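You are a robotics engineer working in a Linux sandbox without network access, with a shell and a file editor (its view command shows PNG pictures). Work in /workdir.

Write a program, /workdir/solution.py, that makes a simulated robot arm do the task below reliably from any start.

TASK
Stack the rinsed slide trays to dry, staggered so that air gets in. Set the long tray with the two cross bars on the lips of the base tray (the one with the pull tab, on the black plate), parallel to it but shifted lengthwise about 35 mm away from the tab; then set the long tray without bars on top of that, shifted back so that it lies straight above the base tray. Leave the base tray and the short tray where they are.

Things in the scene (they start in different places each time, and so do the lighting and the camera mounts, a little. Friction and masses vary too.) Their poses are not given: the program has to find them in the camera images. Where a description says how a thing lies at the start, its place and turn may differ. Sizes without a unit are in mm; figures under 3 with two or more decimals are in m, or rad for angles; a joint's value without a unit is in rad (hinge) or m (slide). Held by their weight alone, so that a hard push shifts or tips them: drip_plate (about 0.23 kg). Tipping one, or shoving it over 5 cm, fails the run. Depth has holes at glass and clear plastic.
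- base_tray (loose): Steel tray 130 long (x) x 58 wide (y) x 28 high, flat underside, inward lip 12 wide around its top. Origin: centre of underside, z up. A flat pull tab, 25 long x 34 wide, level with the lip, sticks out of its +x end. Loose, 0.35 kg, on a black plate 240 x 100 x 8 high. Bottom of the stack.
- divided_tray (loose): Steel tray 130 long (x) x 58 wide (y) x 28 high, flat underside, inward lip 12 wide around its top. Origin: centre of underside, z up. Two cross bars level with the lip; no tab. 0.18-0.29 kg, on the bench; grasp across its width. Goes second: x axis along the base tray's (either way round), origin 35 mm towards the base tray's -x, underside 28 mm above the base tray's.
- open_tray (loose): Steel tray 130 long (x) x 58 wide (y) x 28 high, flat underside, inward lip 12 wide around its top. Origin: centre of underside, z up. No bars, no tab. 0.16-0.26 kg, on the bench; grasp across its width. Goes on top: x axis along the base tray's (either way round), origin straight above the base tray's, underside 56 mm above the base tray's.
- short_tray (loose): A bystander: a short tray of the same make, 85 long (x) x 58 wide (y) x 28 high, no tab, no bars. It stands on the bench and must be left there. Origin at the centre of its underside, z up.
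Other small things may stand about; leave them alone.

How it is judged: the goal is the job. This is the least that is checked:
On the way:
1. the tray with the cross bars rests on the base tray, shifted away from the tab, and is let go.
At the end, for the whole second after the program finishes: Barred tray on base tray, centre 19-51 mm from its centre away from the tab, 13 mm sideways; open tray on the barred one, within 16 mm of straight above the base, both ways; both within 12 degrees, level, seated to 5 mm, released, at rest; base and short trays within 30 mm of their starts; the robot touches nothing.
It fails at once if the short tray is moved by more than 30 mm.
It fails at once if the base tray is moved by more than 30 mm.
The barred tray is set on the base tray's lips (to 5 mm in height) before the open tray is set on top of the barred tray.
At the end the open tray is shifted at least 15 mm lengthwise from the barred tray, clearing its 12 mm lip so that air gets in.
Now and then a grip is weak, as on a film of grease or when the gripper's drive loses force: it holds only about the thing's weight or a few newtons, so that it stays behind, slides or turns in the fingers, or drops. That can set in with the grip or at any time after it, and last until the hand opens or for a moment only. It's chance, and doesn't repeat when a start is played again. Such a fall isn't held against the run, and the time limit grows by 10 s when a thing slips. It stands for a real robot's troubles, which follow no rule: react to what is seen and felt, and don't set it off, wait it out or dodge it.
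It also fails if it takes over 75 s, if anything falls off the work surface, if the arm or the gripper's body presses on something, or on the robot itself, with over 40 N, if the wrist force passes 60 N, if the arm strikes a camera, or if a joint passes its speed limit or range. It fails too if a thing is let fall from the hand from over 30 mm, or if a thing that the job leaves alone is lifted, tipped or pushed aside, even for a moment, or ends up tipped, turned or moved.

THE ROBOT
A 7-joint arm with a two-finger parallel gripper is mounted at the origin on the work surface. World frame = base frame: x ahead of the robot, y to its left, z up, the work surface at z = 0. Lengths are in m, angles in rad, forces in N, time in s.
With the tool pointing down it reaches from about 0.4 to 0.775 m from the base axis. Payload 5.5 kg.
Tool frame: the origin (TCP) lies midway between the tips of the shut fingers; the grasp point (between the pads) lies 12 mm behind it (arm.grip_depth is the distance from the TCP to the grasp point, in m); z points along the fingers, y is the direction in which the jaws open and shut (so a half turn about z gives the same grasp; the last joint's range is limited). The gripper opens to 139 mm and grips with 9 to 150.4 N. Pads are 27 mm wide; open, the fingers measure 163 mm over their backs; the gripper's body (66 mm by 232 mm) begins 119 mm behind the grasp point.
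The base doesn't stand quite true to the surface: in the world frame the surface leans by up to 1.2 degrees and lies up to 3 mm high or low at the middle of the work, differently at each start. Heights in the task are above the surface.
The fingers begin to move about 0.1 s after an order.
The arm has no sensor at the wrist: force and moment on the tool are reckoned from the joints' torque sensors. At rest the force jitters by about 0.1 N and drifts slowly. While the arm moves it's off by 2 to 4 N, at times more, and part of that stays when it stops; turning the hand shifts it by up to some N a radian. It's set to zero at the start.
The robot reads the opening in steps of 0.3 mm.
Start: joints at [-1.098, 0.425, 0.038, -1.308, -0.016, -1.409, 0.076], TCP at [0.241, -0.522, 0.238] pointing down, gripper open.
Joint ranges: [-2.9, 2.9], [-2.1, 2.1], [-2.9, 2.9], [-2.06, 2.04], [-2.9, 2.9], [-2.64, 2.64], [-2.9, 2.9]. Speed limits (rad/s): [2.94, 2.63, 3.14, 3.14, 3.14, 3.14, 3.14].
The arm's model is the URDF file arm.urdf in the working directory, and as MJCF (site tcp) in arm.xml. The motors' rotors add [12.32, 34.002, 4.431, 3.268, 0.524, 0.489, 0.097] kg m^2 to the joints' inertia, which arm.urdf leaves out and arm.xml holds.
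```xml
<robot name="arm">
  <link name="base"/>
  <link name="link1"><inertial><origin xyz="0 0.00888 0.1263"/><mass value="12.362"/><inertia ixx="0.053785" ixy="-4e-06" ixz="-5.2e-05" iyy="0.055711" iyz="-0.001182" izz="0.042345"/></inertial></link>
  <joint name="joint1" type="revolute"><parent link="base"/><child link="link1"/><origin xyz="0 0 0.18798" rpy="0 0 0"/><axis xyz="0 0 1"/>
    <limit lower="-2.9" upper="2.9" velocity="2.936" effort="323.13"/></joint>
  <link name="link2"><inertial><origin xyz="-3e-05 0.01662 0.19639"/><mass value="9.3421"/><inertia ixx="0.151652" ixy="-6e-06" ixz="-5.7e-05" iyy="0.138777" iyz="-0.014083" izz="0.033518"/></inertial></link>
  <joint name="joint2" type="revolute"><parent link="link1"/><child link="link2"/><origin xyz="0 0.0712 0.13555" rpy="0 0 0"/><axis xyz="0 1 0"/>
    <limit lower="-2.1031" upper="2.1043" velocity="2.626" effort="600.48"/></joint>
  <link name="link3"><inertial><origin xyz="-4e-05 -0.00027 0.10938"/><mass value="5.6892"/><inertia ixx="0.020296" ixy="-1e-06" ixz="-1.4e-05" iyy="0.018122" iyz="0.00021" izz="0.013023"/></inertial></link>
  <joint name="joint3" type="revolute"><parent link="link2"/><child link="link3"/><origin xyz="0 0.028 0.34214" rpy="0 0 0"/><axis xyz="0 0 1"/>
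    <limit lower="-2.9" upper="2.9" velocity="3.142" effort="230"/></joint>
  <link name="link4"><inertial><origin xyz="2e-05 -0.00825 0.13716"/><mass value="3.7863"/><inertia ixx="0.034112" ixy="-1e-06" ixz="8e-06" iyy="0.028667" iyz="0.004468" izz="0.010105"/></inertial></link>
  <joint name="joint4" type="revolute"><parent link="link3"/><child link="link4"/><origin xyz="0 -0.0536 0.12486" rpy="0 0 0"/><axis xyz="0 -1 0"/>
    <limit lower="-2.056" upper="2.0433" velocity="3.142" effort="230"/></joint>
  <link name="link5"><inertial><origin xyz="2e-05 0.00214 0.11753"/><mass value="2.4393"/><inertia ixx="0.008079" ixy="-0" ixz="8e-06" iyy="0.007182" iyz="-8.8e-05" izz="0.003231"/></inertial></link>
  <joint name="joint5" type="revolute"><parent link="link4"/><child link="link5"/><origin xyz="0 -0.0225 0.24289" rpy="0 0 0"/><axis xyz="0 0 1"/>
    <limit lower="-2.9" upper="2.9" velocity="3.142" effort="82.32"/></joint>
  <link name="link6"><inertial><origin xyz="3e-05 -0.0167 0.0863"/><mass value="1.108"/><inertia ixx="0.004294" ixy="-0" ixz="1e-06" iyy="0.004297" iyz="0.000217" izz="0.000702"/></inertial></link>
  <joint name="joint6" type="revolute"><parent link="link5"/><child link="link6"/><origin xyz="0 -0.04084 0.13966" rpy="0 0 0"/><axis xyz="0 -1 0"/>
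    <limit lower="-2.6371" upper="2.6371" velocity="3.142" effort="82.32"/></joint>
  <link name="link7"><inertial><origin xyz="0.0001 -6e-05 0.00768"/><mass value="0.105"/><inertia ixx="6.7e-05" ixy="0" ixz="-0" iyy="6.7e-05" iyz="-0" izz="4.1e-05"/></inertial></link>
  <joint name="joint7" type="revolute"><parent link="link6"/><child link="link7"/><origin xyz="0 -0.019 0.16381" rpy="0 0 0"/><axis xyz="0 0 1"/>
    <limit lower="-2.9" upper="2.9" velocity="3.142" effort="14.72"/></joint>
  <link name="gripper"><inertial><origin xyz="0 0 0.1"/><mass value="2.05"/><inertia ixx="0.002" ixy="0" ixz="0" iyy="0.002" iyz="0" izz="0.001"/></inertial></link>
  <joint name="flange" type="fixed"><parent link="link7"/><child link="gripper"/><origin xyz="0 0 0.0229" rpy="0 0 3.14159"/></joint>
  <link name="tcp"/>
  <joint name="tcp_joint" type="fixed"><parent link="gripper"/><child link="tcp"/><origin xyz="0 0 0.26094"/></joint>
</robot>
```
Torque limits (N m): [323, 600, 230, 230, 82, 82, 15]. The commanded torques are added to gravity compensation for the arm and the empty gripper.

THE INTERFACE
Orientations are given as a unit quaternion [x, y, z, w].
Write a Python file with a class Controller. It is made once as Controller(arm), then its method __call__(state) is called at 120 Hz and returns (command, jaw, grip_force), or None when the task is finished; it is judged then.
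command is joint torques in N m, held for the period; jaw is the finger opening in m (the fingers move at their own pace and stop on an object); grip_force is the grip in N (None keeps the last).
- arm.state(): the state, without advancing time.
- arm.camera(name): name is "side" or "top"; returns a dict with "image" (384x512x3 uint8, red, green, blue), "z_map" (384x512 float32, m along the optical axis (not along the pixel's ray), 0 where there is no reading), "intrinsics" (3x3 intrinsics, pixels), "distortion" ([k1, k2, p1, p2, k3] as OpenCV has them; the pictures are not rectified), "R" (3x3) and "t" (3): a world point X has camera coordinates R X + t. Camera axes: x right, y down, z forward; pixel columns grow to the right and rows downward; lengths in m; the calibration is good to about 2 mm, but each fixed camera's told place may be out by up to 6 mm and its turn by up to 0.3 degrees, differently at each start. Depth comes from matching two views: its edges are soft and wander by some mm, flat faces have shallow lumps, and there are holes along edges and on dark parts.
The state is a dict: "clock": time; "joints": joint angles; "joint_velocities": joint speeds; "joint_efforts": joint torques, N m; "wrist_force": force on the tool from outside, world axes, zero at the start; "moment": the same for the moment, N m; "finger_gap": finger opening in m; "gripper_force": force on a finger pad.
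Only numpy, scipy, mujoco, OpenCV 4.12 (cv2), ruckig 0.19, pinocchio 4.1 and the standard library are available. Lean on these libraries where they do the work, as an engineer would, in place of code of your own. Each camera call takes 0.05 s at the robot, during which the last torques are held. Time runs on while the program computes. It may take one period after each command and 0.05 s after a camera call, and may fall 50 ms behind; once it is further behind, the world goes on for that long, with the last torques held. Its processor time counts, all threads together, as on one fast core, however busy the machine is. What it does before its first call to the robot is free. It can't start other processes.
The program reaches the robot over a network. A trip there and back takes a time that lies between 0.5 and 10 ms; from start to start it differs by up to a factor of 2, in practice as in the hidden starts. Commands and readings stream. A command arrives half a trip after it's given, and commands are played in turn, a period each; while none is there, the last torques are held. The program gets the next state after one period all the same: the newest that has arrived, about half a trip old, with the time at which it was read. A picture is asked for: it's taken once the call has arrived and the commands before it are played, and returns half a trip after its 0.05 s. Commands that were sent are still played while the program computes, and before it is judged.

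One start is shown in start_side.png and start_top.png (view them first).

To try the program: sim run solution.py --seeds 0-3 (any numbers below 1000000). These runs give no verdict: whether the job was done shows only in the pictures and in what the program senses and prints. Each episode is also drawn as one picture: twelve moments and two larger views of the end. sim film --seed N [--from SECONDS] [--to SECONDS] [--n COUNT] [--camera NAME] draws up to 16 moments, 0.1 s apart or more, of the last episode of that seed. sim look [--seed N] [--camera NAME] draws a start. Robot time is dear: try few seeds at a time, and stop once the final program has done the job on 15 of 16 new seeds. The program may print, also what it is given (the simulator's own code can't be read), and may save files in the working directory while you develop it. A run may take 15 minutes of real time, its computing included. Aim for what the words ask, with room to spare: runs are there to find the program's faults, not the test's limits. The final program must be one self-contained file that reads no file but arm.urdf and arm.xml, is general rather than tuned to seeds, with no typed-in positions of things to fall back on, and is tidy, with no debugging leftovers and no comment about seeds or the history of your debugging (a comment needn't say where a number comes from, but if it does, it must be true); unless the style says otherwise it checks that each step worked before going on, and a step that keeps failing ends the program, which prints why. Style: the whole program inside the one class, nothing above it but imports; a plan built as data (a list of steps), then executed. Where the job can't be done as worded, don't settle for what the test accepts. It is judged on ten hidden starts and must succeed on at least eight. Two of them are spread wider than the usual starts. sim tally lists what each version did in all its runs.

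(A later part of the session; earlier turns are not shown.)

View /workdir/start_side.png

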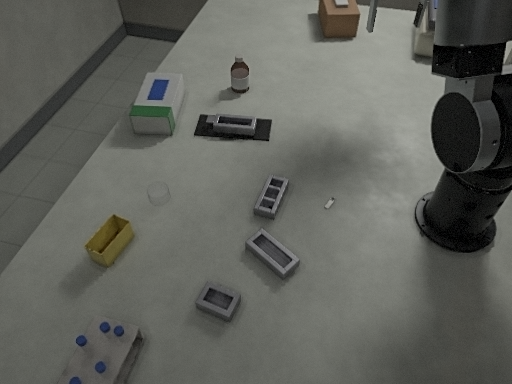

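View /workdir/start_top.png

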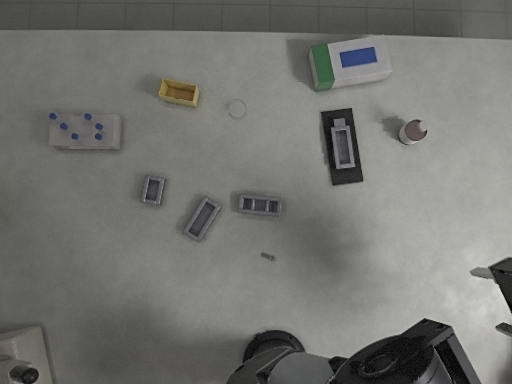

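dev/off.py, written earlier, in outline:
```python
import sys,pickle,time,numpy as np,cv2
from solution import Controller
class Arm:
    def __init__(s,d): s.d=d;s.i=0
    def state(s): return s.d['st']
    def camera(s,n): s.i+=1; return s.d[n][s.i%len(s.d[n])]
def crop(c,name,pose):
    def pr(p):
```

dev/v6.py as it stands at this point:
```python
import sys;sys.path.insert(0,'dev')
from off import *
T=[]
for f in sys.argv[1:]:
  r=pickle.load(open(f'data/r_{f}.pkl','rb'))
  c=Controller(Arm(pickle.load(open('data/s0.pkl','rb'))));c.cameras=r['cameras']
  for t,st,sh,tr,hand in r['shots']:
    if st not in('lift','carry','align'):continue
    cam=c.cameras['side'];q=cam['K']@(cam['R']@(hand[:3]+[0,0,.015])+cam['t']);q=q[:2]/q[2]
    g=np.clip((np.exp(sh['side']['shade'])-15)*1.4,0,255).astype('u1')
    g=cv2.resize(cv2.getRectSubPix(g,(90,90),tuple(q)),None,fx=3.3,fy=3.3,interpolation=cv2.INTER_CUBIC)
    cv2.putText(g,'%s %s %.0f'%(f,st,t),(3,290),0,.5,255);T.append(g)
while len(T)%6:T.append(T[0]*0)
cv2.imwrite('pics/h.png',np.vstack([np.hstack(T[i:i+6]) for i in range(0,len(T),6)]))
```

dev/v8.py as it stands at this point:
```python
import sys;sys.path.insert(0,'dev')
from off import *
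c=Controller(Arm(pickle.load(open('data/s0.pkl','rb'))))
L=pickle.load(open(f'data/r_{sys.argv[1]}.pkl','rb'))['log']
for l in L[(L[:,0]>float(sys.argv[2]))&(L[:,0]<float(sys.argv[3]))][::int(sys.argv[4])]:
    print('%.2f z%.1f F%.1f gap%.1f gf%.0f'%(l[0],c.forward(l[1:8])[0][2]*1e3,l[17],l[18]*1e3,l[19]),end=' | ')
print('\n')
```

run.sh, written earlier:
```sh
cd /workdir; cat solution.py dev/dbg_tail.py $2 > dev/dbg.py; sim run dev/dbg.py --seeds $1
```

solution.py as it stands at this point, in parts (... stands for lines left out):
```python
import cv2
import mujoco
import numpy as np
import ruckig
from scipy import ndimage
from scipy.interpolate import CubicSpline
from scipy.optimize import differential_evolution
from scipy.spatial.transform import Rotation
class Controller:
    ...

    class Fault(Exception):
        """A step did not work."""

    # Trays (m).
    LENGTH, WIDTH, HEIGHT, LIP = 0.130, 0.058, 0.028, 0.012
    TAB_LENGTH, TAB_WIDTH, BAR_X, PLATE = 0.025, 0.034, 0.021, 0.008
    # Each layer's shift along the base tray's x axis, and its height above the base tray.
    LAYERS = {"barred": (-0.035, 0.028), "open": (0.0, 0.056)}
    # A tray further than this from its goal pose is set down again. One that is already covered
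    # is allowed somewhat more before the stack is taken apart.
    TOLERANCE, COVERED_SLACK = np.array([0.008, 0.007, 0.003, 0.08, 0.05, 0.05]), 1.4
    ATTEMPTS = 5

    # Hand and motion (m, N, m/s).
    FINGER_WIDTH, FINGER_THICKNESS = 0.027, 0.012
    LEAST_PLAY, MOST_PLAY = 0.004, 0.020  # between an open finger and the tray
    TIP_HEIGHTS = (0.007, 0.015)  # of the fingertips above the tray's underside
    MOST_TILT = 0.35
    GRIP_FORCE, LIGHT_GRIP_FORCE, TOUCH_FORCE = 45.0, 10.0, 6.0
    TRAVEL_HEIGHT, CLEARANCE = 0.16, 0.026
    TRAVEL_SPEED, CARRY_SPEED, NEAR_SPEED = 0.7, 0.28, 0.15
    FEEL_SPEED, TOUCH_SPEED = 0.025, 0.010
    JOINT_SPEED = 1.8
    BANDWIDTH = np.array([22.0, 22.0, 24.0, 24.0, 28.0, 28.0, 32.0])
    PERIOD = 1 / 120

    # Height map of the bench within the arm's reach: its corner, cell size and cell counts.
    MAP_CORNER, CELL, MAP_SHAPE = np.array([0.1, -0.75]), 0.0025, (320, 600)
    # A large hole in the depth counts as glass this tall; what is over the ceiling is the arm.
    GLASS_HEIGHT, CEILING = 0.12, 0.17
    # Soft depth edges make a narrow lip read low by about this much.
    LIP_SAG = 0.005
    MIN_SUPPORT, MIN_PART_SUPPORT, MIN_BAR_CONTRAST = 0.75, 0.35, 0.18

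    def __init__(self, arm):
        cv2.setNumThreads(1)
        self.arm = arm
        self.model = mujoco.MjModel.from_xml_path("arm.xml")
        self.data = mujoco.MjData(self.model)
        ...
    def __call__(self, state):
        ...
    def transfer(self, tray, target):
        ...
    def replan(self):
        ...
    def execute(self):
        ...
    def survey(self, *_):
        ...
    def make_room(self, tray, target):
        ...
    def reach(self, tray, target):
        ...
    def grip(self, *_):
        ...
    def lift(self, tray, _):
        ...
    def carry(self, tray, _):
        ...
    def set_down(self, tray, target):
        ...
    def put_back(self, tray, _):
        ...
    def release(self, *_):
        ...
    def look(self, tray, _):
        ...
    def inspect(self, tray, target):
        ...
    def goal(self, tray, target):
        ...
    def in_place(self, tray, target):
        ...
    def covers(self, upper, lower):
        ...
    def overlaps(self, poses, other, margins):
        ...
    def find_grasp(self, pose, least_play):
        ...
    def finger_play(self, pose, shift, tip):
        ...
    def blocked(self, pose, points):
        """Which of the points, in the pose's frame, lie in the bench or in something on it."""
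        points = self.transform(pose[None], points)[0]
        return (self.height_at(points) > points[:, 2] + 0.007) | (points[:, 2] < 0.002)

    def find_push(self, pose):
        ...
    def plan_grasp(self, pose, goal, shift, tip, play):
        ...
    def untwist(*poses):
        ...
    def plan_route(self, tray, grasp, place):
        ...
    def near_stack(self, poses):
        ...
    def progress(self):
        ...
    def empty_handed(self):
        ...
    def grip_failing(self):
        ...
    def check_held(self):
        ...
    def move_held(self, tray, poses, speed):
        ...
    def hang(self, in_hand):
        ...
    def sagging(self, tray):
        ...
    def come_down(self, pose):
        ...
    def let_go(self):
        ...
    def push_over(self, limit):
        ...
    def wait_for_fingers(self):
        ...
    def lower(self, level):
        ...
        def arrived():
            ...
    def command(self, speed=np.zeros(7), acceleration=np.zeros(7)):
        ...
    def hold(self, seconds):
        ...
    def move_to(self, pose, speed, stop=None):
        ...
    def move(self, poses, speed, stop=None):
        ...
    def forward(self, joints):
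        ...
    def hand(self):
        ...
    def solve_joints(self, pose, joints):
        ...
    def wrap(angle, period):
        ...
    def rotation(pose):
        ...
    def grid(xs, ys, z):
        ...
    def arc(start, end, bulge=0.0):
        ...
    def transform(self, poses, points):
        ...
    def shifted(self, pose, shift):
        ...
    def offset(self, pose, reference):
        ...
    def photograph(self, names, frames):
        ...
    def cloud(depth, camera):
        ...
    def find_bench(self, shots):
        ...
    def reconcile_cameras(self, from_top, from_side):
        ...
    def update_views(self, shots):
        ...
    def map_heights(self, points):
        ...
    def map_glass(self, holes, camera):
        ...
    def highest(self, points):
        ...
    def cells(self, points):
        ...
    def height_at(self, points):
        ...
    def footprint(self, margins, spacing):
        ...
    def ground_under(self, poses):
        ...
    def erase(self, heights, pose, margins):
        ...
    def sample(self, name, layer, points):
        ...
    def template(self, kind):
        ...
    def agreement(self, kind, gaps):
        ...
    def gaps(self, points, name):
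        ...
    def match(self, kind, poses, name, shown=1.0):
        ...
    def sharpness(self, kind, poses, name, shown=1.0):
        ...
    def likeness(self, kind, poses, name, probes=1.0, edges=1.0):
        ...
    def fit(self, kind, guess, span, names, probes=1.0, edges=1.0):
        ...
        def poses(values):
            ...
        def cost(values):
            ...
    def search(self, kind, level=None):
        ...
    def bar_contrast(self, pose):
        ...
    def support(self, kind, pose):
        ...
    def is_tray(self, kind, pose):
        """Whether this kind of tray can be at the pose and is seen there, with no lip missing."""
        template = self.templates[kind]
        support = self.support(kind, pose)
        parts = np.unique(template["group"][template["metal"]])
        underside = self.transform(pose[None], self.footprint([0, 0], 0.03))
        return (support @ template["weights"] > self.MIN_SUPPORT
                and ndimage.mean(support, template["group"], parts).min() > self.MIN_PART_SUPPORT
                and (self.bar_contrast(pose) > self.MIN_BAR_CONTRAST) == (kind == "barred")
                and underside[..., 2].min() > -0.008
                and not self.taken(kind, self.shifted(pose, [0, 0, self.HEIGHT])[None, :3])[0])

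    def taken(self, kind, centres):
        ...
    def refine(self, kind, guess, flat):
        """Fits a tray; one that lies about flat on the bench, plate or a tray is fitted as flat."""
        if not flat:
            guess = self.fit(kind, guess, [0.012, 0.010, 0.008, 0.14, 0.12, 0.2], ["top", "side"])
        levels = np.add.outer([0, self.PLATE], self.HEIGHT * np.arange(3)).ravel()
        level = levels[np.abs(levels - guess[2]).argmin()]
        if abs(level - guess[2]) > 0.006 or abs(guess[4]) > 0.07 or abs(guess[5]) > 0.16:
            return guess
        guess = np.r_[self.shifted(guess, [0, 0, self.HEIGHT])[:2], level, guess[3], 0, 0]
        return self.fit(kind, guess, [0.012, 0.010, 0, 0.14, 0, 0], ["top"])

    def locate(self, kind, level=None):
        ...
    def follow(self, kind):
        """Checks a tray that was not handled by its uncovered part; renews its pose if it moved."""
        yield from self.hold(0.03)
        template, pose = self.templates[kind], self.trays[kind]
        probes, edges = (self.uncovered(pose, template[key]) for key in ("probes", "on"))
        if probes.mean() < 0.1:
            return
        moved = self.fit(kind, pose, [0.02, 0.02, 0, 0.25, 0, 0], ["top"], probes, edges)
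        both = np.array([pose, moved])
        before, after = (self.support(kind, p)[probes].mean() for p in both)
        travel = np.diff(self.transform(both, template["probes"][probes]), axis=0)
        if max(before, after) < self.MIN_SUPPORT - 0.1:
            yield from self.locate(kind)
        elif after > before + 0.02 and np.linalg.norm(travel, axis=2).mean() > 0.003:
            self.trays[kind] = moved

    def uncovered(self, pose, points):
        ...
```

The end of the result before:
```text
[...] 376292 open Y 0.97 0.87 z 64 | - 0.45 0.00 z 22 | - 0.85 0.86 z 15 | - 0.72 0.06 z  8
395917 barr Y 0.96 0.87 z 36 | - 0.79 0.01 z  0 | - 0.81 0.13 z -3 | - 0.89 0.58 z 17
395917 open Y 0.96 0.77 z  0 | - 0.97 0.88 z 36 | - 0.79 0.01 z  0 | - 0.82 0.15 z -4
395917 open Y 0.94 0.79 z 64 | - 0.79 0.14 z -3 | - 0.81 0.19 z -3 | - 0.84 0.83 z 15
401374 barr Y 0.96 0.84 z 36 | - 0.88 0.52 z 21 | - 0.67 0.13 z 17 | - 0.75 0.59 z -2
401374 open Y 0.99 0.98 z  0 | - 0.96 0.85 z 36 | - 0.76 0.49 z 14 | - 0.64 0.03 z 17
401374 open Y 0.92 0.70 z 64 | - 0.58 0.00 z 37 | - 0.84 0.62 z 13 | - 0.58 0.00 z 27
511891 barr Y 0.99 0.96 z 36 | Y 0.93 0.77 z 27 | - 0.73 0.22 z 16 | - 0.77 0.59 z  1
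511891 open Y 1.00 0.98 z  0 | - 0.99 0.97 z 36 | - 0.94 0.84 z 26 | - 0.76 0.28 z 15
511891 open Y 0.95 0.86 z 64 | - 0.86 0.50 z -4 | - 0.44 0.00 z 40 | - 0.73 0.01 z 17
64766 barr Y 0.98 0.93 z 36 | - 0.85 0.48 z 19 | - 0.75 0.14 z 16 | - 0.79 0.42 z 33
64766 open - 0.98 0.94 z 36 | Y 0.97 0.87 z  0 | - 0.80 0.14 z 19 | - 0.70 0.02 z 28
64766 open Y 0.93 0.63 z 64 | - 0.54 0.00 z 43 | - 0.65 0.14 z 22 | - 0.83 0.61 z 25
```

```bash
cd /workdir; sed -i 's/MIN_BAR_CONTRAST = 0.75, 0.35, 0.18/MIN_BAR_CONTRAST = 0.85, 0.4, 0.18/; s/self.MIN_SUPPORT - 0.1:/self.MIN_SUPPORT - 0.2:/' solution.py; grep -n "MIN_SUPPORT" solution.py
cat > dev/inject.py <<'E'


Dbg = Controller
class Controller(Dbg):
    done=False; until=-1; spec=None
    def __call__(s,st):
        r=super().__call__(st)
        if r is None: return r
        if s.stage=='carry' and not s.done:
            if s.spec is None:
                g=np.random.default_rng(int(abs(s.shots[0][2]['top']['t'][0])*1e7))
                s.spec=(g.choice(['barred','open']),g.uniform(.03,.15))
            if s.plan[0][1]==s.spec[0] and np.linalg.norm(s.hand()[:2]-s.route[-1,:2])<s.spec[1]:
                s.done=True;s.until=st['clock']+.3;print('INJECT',s.spec,st['clock'])
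        if st['clock']<s.until: r=(r[0],.064,r[2])
        return r
E
time sh dev/run.sh 10-15 dev/inject.py | grep -v ' grip [bo]'
```

```text
52:    MIN_SUPPORT, MIN_PART_SUPPORT, MIN_BAR_CONTRAST = 0.85, 0.4, 0.18
876:        return (support @ template["weights"] > self.MIN_SUPPORT
928:        if max(before, after) < self.MIN_SUPPORT - 0.2:
seed 10: ran (38.78 s, 1.04 s of it while the program computed)
  peaks (forces smoothed over 0.04 s; joint_speed as a share of its limit): {'wrist_N': 10.28, 'joint_speed': 0.49}
  printed:
    1.6 [ 516.5 -314.1  130.8] [480.5  73.2 118.6] [546.2 272.4  93.4]
    11.3 set_down barred z 44.1 gap 57.9/97 gf 45.0 [-1.5  1.7 10.6]
    14.7 look {'barred': array([ 1.2, -0.9,  0. , -0.2,  0. ,  0. ])} m 0.99 bar 0.75
    INJECT (np.str_('open'), 0.14499713644615506) 22.525
    22.8 s: carry (open): the tray is not held: the fingers are 64 mm apart
    26.4 look {'open': array([  23.6, -101.5,  -64. ,   -7.4,    0. ,    0. ])} m 0.99 bar -0.05
    34.1 set_down open z 70.9 gap 57.9/88 gf 45.0 [-1.5  0.1  9.7]
    37.4 look {'open': array([-1. , -0.3,  0. , -0.8,  0. ,  0. ])} m 0.97 bar -0.06
    The trays are stacked.
    /workdir/data/r_103445.pkl
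seed 11: ran (29.74 s, 0.78 s of it while the program computed)
  peaks (forces smoothed over 0.04 s; joint_speed as a share of its limit): {'wrist_N': 13.94, 'joint_speed': 0.43}
  printed:
    1.6 [ 549.5 -277.   342.1] [527.9 295.2  26.6] [643.5 164.8  57.6]
    INJECT (np.str_('barred'), 0.04422123218830919) 10.4583
    10.7 s: carry (barred): the tray is not held: the fingers are 64 mm apart
    14.4 look {'barred': array([-4. ,  0.4,  0. ,  0.6,  0. ,  0. ])} m 0.98 bar 0.69
    25.0 set_down open z 70.3 gap 57.9/97 gf 45.0 [-0.3  1.4 13. ]
    28.4 look {'open': array([ 0.4,  0.6,  0. , -0.5,  0. ,  0. ])} m 0.97 bar -0.01
    The trays are stacked.
    /workdir/data/r_509696.pkl
seed 12: ran (39.11 s, 1.07 s of it while the program computed)
  peaks (forces smoothed over 0.04 s; joint_speed as a share of its limit): {'wrist_N': 9.56, 'joint_speed': 0.53}
  printed:
    1.6 [ 600.2 -136.3  355.4] [669.1  27.   77.3] [429.5  98.5  85.9]
    10.7 set_down barred z 42.1 gap 57.9/97 gf 38.5 [-0.5  0.1  1.9]
    14.4 look {'barred': array([-3.3,  3.5,  0. , -0.1,  0. ,  0. ])} m 0.98 bar 0.59
    INJECT (np.str_('open'), 0.058926216993712595) 22.4917
    22.8 s: carry (open): the tray is not held: the fingers are 64 mm apart
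    27.0 look {'open': array([20. , 10.3,  0. , -1.7,  0. ,  0. ])} m 0.96 bar 0.00
    34.1 set_down open z 70.9 gap 57.9/97 gf 45.0 [-1.2  0.   8.4]
    37.8 look {'open': array([ 0. ,  0.7,  0. , -0.5,  0. ,  0. ])} m 0.97 bar 0.00
    The trays are stacked.
    /workdir/data/r_274027.pkl
seed 13: ran (41.43 s, 1.2 s of it while the program computed)
  peaks (forces smoothed over 0.04 s; joint_speed as a share of its limit): {'wrist_N': 13.45, 'joint_speed': 0.39}
  printed:
    1.6 [ 558.9 -174.6  170.7] [525.9 302.4  59.7] [547.9 443.1 164.7]
    INJECT (np.str_('barred'), 0.14312384776578305) 9.9667
    10.3 s: carry (barred): the tray is not held: the fingers are 64 mm apart
    14.2 look {'barred': array([ 61.5, -82. , -28. ,  12.5,   0. ,   0. ])} m 0.86 bar 0.29
    21.6 set_down barred z 58.4 gap 58.4/84 gf 9.9 [ 1.9 -1.8  8.6]
    25.2 look {'barred': array([-0.8,  0.5,  0. , -0.6,  0. ,  0. ])} m 0.97 bar 0.31
    36.5 set_down open z 78.7 gap 57.6/97 gf 45.0 [ 2.6 -0.1  9.1]
    40.1 look {'open': array([-0. , -2.6,  0. ,  0. ,  0. ,  0. ])} m 0.97 bar -0.01
    The trays are stacked.
    /workdir/data/r_446622.pkl
seed 14: ran (29.53 s, 0.71 s of it while the program computed)
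  peaks (forces smoothed over 0.04 s; joint_speed as a share of its limit): {'wrist_N': 11.7, 'joint_speed': 0.41}
  printed:
    1.5 [ 579.1 -330.5    2.6] [623.8 -40.2 170.5] [402.1 427.1 116.8]
    INJECT (np.str_('barred'), 0.031519471379831646) 8.7833
    9.0 s: carry (barred): the tray is not held: the fingers are 64 mm apart
    12.6 look {'barred': array([-3. ,  0.6,  0. ,  1.6,  0. ,  0. ])} m 0.98 bar 0.75
    24.6 set_down open z 68.8 gap 57.9/97 gf 45.0 [-0.6  1.7 10.6]
    28.2 look {'open': array([ 3.9,  3.7, -0. ,  0.1,  0. ,  0. ])} m 0.96 bar -0.01
    The trays are stacked.
    /workdir/data/r_186552.pkl
seed 15: ran (39.78 s, 1.19 s of it while the program computed)
  peaks (forces smoothed over 0.04 s; joint_speed as a share of its limit): {'wrist_N': 16.64, 'joint_speed': 0.57}
  printed:
    1.6 [ 498.1 -198.9  131.2] [555.   -8.5 111.4] [461.2 384.9  44.5]
    10.6 set_down barred z 42.7 gap 57.9/97 gf 45.0 [-3.7  3.4 17. ]
    14.1 look {'barred': array([ 1. , -2.1,  0. ,  0.5,  0. ,  0. ])} m 0.97 bar 0.39
    INJECT (np.str_('open'), 0.1268029248774452) 22.7167
    22.9 s: carry (open): the tray is not held: the fingers are 63 mm apart
    27.1 look {'open': array([ 36. , -92.9, -64. ,  -9.1,   0. ,   0. ])} m 0.97 bar -0.02
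    34.9 set_down open z 70.6 gap 57.9/86 gf 45.0 [-2.7  1.8 13.6]
    38.4 look {'open': array([-0.8,  0.4,  0. , -0.7,  0. ,  0. ])} m 0.96 bar -0.01
    The trays are stacked.
    /workdir/data/r_434858.pkl
seed 10 drawn, picture: /workdir/pics/film_28_10.png
seed 11 drawn, picture: /workdir/pics/film_28_11.png
seed 12 drawn, picture: /workdir/pics/film_28_12.png
seed 13 drawn, picture: /workdir/pics/film_28_13.png
seed 14 drawn, picture: /workdir/pics/film_28_14.png
seed 15 drawn, picture: /workdir/pics/film_28_15.png
6 run

real	1m32.084s
user	0m0.041s
sys	0m0.014s
```

```bash
cd /workdir; cat > dev/v10.py <<'E'
import sys;sys.path.insert(0,'dev')
from off import *
rows=[]
for a in sys.argv[1:]:
  f,k=a.split(':')
  r=pickle.load(open(f'data/r_{f}.pkl','rb'))
  c=Controller(Arm(pickle.load(open('data/s0.pkl','rb'))));c.cameras=r['cameras'];T=[]
  for t,st,sh,tr,hand in [x for x in r['shots'] if x[1]=='look'][:3]:
    c.update_views(sh);c.trays=dict(tr)
    try:list(c.locate(k))
    except c.Fault as e: print(e);c.trays[k]=c.refine(k,c.search(k)[0],False)
    p=c.trays[k];print(f,t,p,c.fit(k,p,[.012,.01,.008,.14,.12,.2],['top','side']))
    T+=[crop(c,n,p) for n in('top','side')]
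  while len(T)<6:T.append(T[0]*0)
  rows.append(np.hstack(T))
cv2.imwrite('pics/fit.png',np.vstack(rows))
E
python3 dev/v10.py 446622:barred 434858:open; python3 dev/v6.py 446622; python3 dev/v8.py 446622 18 21.7 10; wc solution.py; grep -o 'def [a-z_]*' solution.py | sort | uniq -d
```

View /workdir/pics/fit.png

View /workdir/pics/h.png

```text
446622 13.7417 [ 0.546 -0.089  0.008  0.056  0.     0.   ] [ 0.546 -0.093  0.004  0.04   0.033 -0.12 ]
446622 24.7333 [ 0.594 -0.181  0.036  2.969  0.     0.   ] [ 0.594 -0.18   0.036  2.972 -0.004 -0.049]
the barred tray is not to be seen upright
446622 39.525 [ 0.559 -0.172  0.064  2.978  0.     0.   ] [ 0.56  -0.171  0.063  2.975 -0.006 -0.045]
434858 13.6167 [0.461 0.385 0.    0.773 0.    0.   ] [ 0.462  0.385 -0.001  0.78  -0.02  -0.016]
434858 26.6 [ 0.544 -0.111  0.     2.13   0.     0.   ] [ 0.544 -0.111 -0.001  2.136 -0.026  0.016]
434858 37.9167 [ 0.498 -0.2    0.064  2.277  0.     0.   ] [ 0.498 -0.2    0.063  2.275 -0.015 -0.02 ]
18.01 z22.7 F1.3 gap84.1 gf0 | 18.09 z22.7 F0.9 gap75.9 gf2 | 18.18 z22.7 F0.9 gap58.4 gf10 | 18.26 z22.7 F1.0 gap58.4 gf10 | 18.34 z22.7 F1.2 gap57.9 gf45 | 18.43 z22.7 F1.1 gap57.9 gf45 | 18.51 z22.7 F1.1 gap57.9 gf45 | 18.59 z22.7 F1.0 gap57.9 gf45 | 18.68 z24.6 F-4.0 gap57.9 gf45 | 18.76 z32.8 F-4.9 gap57.9 gf45 | 18.84 z45.5 F-1.9 gap57.9 gf45 | 18.93 z58.2 F-2.8 gap57.9 gf45 | 19.01 z70.3 F-1.1 gap57.9 gf45 | 19.09 z77.8 F-1.4 gap57.9 gf45 | 19.18 z79.9 F-2.7 gap57.9 gf45 | 19.26 z80.0 F-3.2 gap57.9 gf45 | 19.34 z80.0 F-3.2 gap57.9 gf45 | 19.48 z80.2 F-3.1 gap57.9 gf45 | 19.56 z80.4 F-2.9 gap57.9 gf45 | 19.64 z80.4 F-3.0 gap57.9 gf45 | 19.73 z80.1 F-2.2 gap57.9 gf45 | 19.81 z79.8 F-1.7 gap57.9 gf45 | 19.89 z79.4 F-1.6 gap57.9 gf45 | 19.98 z79.1 F-2.2 gap57.9 gf45 | 20.06 z78.4 F-2.6 gap57.9 gf45 | 20.14 z77.6 F-1.5 gap57.9 gf45 | 20.23 z77.2 F-2.2 gap57.9 gf45 | 20.31 z77.2 F-2.4 gap57.9 gf45 | 20.39 z77.2 F-2.3 gap57.9 gf45 | 20.48 z77.1 F-1.8 gap57.9 gf45 | 20.56 z76.1 F-2.3 gap57.9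 gf45 | 20.64 z74.3 F-2.0 gap57.9 gf45 | 20.73 z72.0 F-2.1 gap57.9 gf45 | 20.81 z69.7 F-2.5 gap57.9 gf45 | 20.89 z67.4 F-2.2 gap57.9 gf45 | 20.98 z65.3 F-2.7 gap57.9 gf45 | 21.06 z63.2 F-2.0 gap57.9 gf45 | 21.14 z61.0 F-2.0 gap57.9 gf45 | 21.23 z59.0 F-2.1 gap57.9 gf45 | 21.31 z57.2 F21.6 gap57.9 gf45 | 21.39 z57.3 F8.8 gap58.4 gf10 | 21.48 z57.3 F8.7 gap58.4 gf10 | 21.56 z57.2 F8.7 gap58.4 gf10 | 21.64 z57.3 F8.7 gap58.4 gf10 | 

  938  5253 48857 solution.py
```

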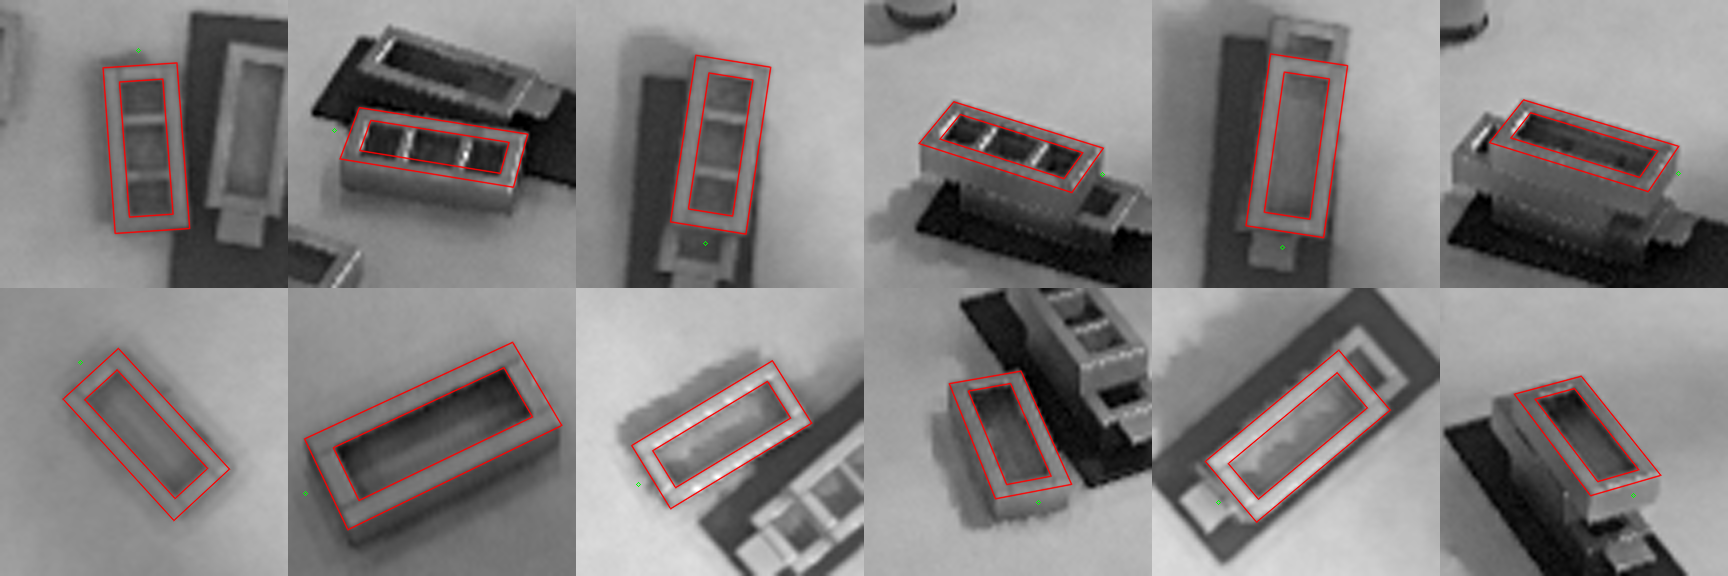

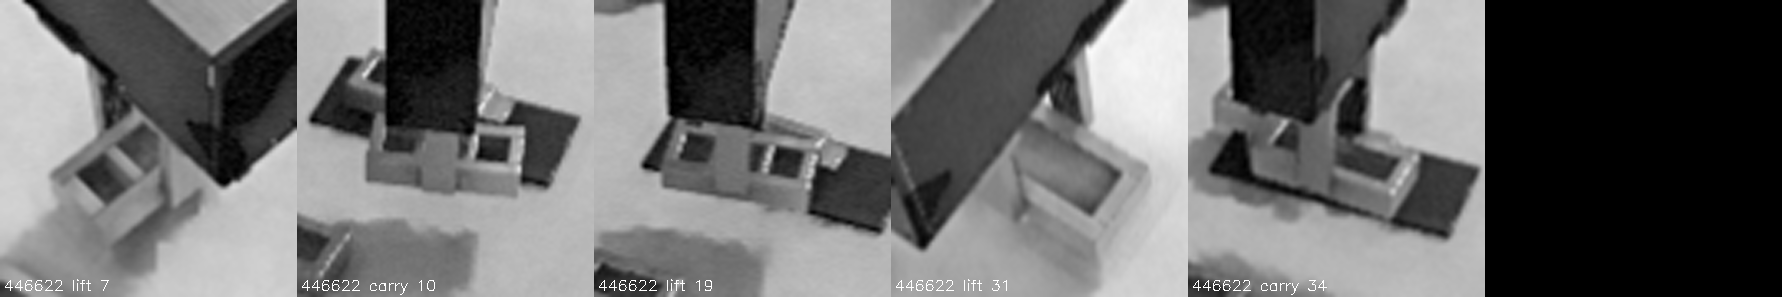

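```bash
cd /workdir; cat dev/hdr.py > dev/p7.py; cat >> dev/p7.py <<'E'
rep("0.85, 0.4, 0.18","0.85, 0.4, 0.14")
rep("(0.007, 0.015)","(0.007, 0.011, 0.015)")
rep('''        return (self.height_at(points) > points[:, 2] + 0.007) | (points[:, 2] < 0.002)
''','''        # The plate is too thin to show surely in depth: it counts wherever it may reach.
        base = self.trays["base"]
        from_base = np.abs((points - base[:3]) @ self.rotation(base))[:, :2]
        floor = self.PLATE * np.all(from_base < self.PLATE_REACH, axis=1)
        return ((points[:, 2] < floor + 0.002)
                | (self.height_at(points) > np.maximum(points[:, 2] + 0.002, 0.015)))
''')
rep("    # Each layer's shift","    PLATE_REACH = np.array([0.175, 0.06])  # from the base tray's centre\n    # Each layer's shift")
rep("        levels = np.add.outer([0, self.PLATE], self.HEIGHT * np.arange(3)).ravel()\n",'''        levels = self.PLATE + self.HEIGHT * np.arange(3)
        if kind != "base":
            levels[0] = 0.0
''')
rep("on the bench, plate or a tray is fitted as flat","on the bench or in the stack is fitted as flat")
open('solution.py','w').write(s)
E
python3 dev/p7.py; sed -i 's/uniform(.03,.15)/uniform(.065,.11)/' dev/inject.py; time sh dev/run.sh 16-21 dev/inject.py | grep -v ' grip [bo]'
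```

```text
seed 16: ran (61.98 s, 1.45 s of it while the program computed)
  peaks (forces smoothed over 0.04 s; joint_speed as a share of its limit): {'wrist_N': 14.71, 'joint_speed': 0.45}
  printed:
    1.5 [ 584.1 -335.6   -4.4] [555.3  18.   67.5] [544.  263.2  72.2]
    INJECT (np.str_('barred'), 0.07449994465744539) 9.1667
    9.5 s: carry (barred): the tray is not held: the fingers are 64 mm apart
    13.5 look {'barred': array([  6.3,  68.4, -30.5,  -2.8,  -0.5,  12.1])} m 0.99 bar 0.53
    16.7 s: reach (barred): the fingers met something on the way down
    19.9 look {'barred': array([  6.1,  68.8, -30.5,  -2.9,  -0.8,  11.3])} m 1.00 bar 0.53
    23.1 s: reach (barred): the fingers met something on the way down
    26.3 look {'barred': array([  6.1,  68.5, -30.7,  -2.7,  -0.7,  11.7])} m 0.99 bar 0.53
    34.3 look {'barred': array([-23. ,  71.9, -30.9,  -4.2,  -0.3,  11.2])} m 0.99 bar 0.53
    42.4 set_down barred z 42.0 gap 57.9/93 gf 45.0 [2.8 2.2 2.5]
    45.8 look {'barred': array([ 1.4, -5.9,  0. ,  0.3,  0. ,  0. ])} m 0.98 bar 0.71
    57.1 set_down open z 68.8 gap 57.9/97 gf 45.0 [ 2.2  4.4 12. ]
    60.6 look {'open': array([-0.5, -0.1,  0. ,  0.3,  0. ,  0. ])} m 0.96 bar -0.01
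    The trays are stacked.
    /workdir/data/r_548969.pkl
seed 17: ran (20.86 s, 1.85 s of it while the program computed)
  peaks (forces smoothed over 0.04 s; joint_speed as a share of its limit): {'wrist_N': 4.53, 'joint_speed': 0.42}
  printed:
    1.4 [ 543.8 -124.5    5.2] [458.5 324.1 135.1] [494.1  64.2  49.1]
    INJECT (np.str_('barred'), 0.0781773171187821) 9.65
    10.0 s: carry (barred): the tray is not held: the fingers are 64 mm apart
    14.2 look {'barred': array([ -7.1,  30.3,  -8.8,   1.8,  -0.4, -42.9])} m 0.98 bar 0.39
    14.2 s: reach (barred): there is no room for the fingers beside the tray
    15.5 look {'barred': array([ -7. ,  30.4,  -9.5,   2.2,  -0.7, -41.7])} m 0.98 bar 0.38
    15.5 s: reach (barred): there is no room for the fingers beside the tray
    16.8 look {'barred': array([ -7.4,  29.9,  -8.9,   2.2,  -0.2, -42.7])} m 0.98 bar 0.39
    16.8 s: reach (barred): there is no room for the fingers beside the tray
    18.1 look {'barred': array([ -7.6,  30. ,  -9.4,   1.6,  -0.3, -42.3])} m 0.98 bar 0.38
    18.1 s: reach (barred): there is no room for the fingers beside the tray
    19.4 look {'barred': array([ -7. ,  30.2,  -9.1,   2.5,  -0.7, -42.3])} m 0.97 bar 0.39
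    19.4 s: reach (barred): there is no room for the fingers beside the tray
    Giving up: reach failed 5 times: there is no room for the fingers beside the tray
    /workdir/data/r_473150.pkl
seed 18: ran (50.75 s, 1.3 s of it while the program computed)
  peaks (forces smoothed over 0.04 s; joint_speed as a share of its limit): {'wrist_N': 17.75, 'joint_speed': 0.49}
  printed:
    1.4 [ 482.9 -146.5  319.8] [508.3  37.8  46.7] [562.4 328.7 120.6]
    10.2 set_down barred z 43.3 gap 57.9/97 gf 45.0 [-2.1 -0.8 17.9]
    13.8 look {'barred': array([-5.6,  3.7,  0. ,  0.1,  0. ,  0. ])} m 0.97 bar 0.36
    INJECT (np.str_('open'), 0.08601387149690731) 22.1667
    22.5 s: carry (open): the tray is not held: the fingers are 64 mm apart
        follow barred 1.00 0.83
        MOVED barred [ 0.1 14.5  0.  -8.6  0.   0. ]
    26.6 look {'open': array([  6.1, 120.1, -64. ,   3.9,   0. ,   0. ])} m 0.99 bar -0.02
    33.7 set_down barred z 46.8 gap 57.9/97 gf 45.0 [-1.9  0.2 17. ]
    37.3 look {'barred': array([0.3, 0.2, 0. , 0.2, 0. , 0. ])} m 0.98 bar 0.38
    45.9 set_down open z 75.1 gap 57.9/97 gf 45.0 [-1.3 -0.3 11.2]
    49.4 look {'open': array([-0.9, -0.2,  0. ,  0.2,  0. ,  0. ])} m 0.96 bar 0.00
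    The trays are stacked.
    /workdir/data/r_371512.pkl
seed 19: ran (46.28 s, 1.92 s of it while the program computed)
  peaks (forces smoothed over 0.04 s; joint_speed as a share of its limit): {'wrist_N': 22.27, 'joint_speed': 0.5}
  printed:
    1.6 [472.8 -89.5 339.7] [517.2 461.6 137.9] [559.7  63.5  44.3]
    7.3 s: lift (barred): the grip lost its force
    14.7 look {'barred': array([-112.2,  535.6,  -36. ,  -21.9,    0. ,    0. ])} m 0.99 bar 0.37
    25.5 set_down barred z 43.1 gap 57.9/97 gf 45.0 [-3.7  4.2 20.2]
    29.3 look {'barred': array([ 3.6,  5.9,  0. , -0.8,  0. ,  0. ])} m 0.97 bar 0.42
    INJECT (np.str_('open'), 0.0817913788748365) 36.3917
    36.7 s: carry (open): the tray is not held: the fingers are 64 mm apart
    40.5 s: look (open): the open tray is not to be seen upright
    41.6 s: look (open): the open tray is not to be seen upright
    42.7 s: look (open): the open tray is not to be seen upright
    43.8 s: look (open): the open tray is not to be seen upright
    44.9 s: look (open): the open tray is not to be seen upright
    Giving up: look failed 5 times: the open tray is not to be seen upright
    /workdir/data/r_259825.pkl
seed 20: ran (41.31 s, 0.92 s of it while the program computed)
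  peaks (forces smoothed over 0.04 s; joint_speed as a share of its limit): {'wrist_N': 17.01, 'joint_speed': 0.51}
  printed:
    1.5 [ 447.9 -260.   347.2] [505.2 431.8  33.2] [548.  218.9  84.9]
    INJECT (np.str_('barred'), 0.07087645657237263) 10.9417
    11.2 s: carry (barred): the tray is not held: the fingers are 64 mm apart
    15.2 look {'barred': array([ 2.8, 13.6,  0. ,  0.7,  0. ,  0. ])} m 0.98 bar 0.51
    22.0 set_down barred z 42.8 gap 57.9/97 gf 45.0 [-7.  -1.2 15.9]
    25.4 look {'barred': array([ 0.2, -5.4,  0. , -0.3,  0. ,  0. ])} m 0.95 bar 0.49
    36.6 set_down open z 69.2 gap 57.9/97 gf 45.0 [-4.5 -1.6 14. ]
    40.0 look {'open': array([ 5.2, -0.3,  0. ,  0.4,  0. ,  0. ])} m 0.96 bar -0.01
    The trays are stacked.
    /workdir/data/r_159821.pkl
seed 21: ran (33.58 s, 1.68 s of it while the program computed)
  peaks (forces smoothed over 0.04 s; joint_speed as a share of its limit): {'wrist_N': 10.44, 'joint_speed': 0.55}
  printed:
    1.6 [ 599.6 -183.5  327.1] [539.2 329.6  71.2] [523.4 107.9  50.4]
    12.4 set_down barred z 43.8 gap 57.9/97 gf 45.0 [-0.1  3.  11.2]
    16.0 look {'barred': array([1.8, 2.4, 0. , 0.1, 0. , 0. ])} m 0.97 bar 0.45
    INJECT (np.str_('open'), 0.09525542574845822) 23.7167
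    24.1 s: carry (open): the tray is not held: the fingers are 64 mm apart
    27.8 s: look (open): the open tray is not to be seen upright
    28.9 s: look (open): the open tray is not to be seen upright
    30.1 s: look (open): the open tray is not to be seen upright
    31.1 s: look (open): the open tray is not to be seen upright
    32.2 s: look (open): the open tray is not to be seen upright
    Giving up: look failed 5 times: the open tray is not to be seen upright
    /workdir/data/r_326666.pkl
seed 16 drawn, picture: /workdir/pics/film_34_16.png
seed 17 drawn, picture: /workdir/pics/film_34_17.png
seed 18 drawn, picture: /workdir/pics/film_34_18.png
seed 19 drawn, picture: /workdir/pics/film_34_19.png
seed 20 drawn, picture: /workdir/pics/film_34_20.png
seed 21 drawn, picture: /workdir/pics/film_34_21.png
6 run

real	1m40.494s
user	0m0.035s
sys	0m0.011s
```

View /workdir/pics/film_34_19.png

View /workdir/pics/film_34_21.png

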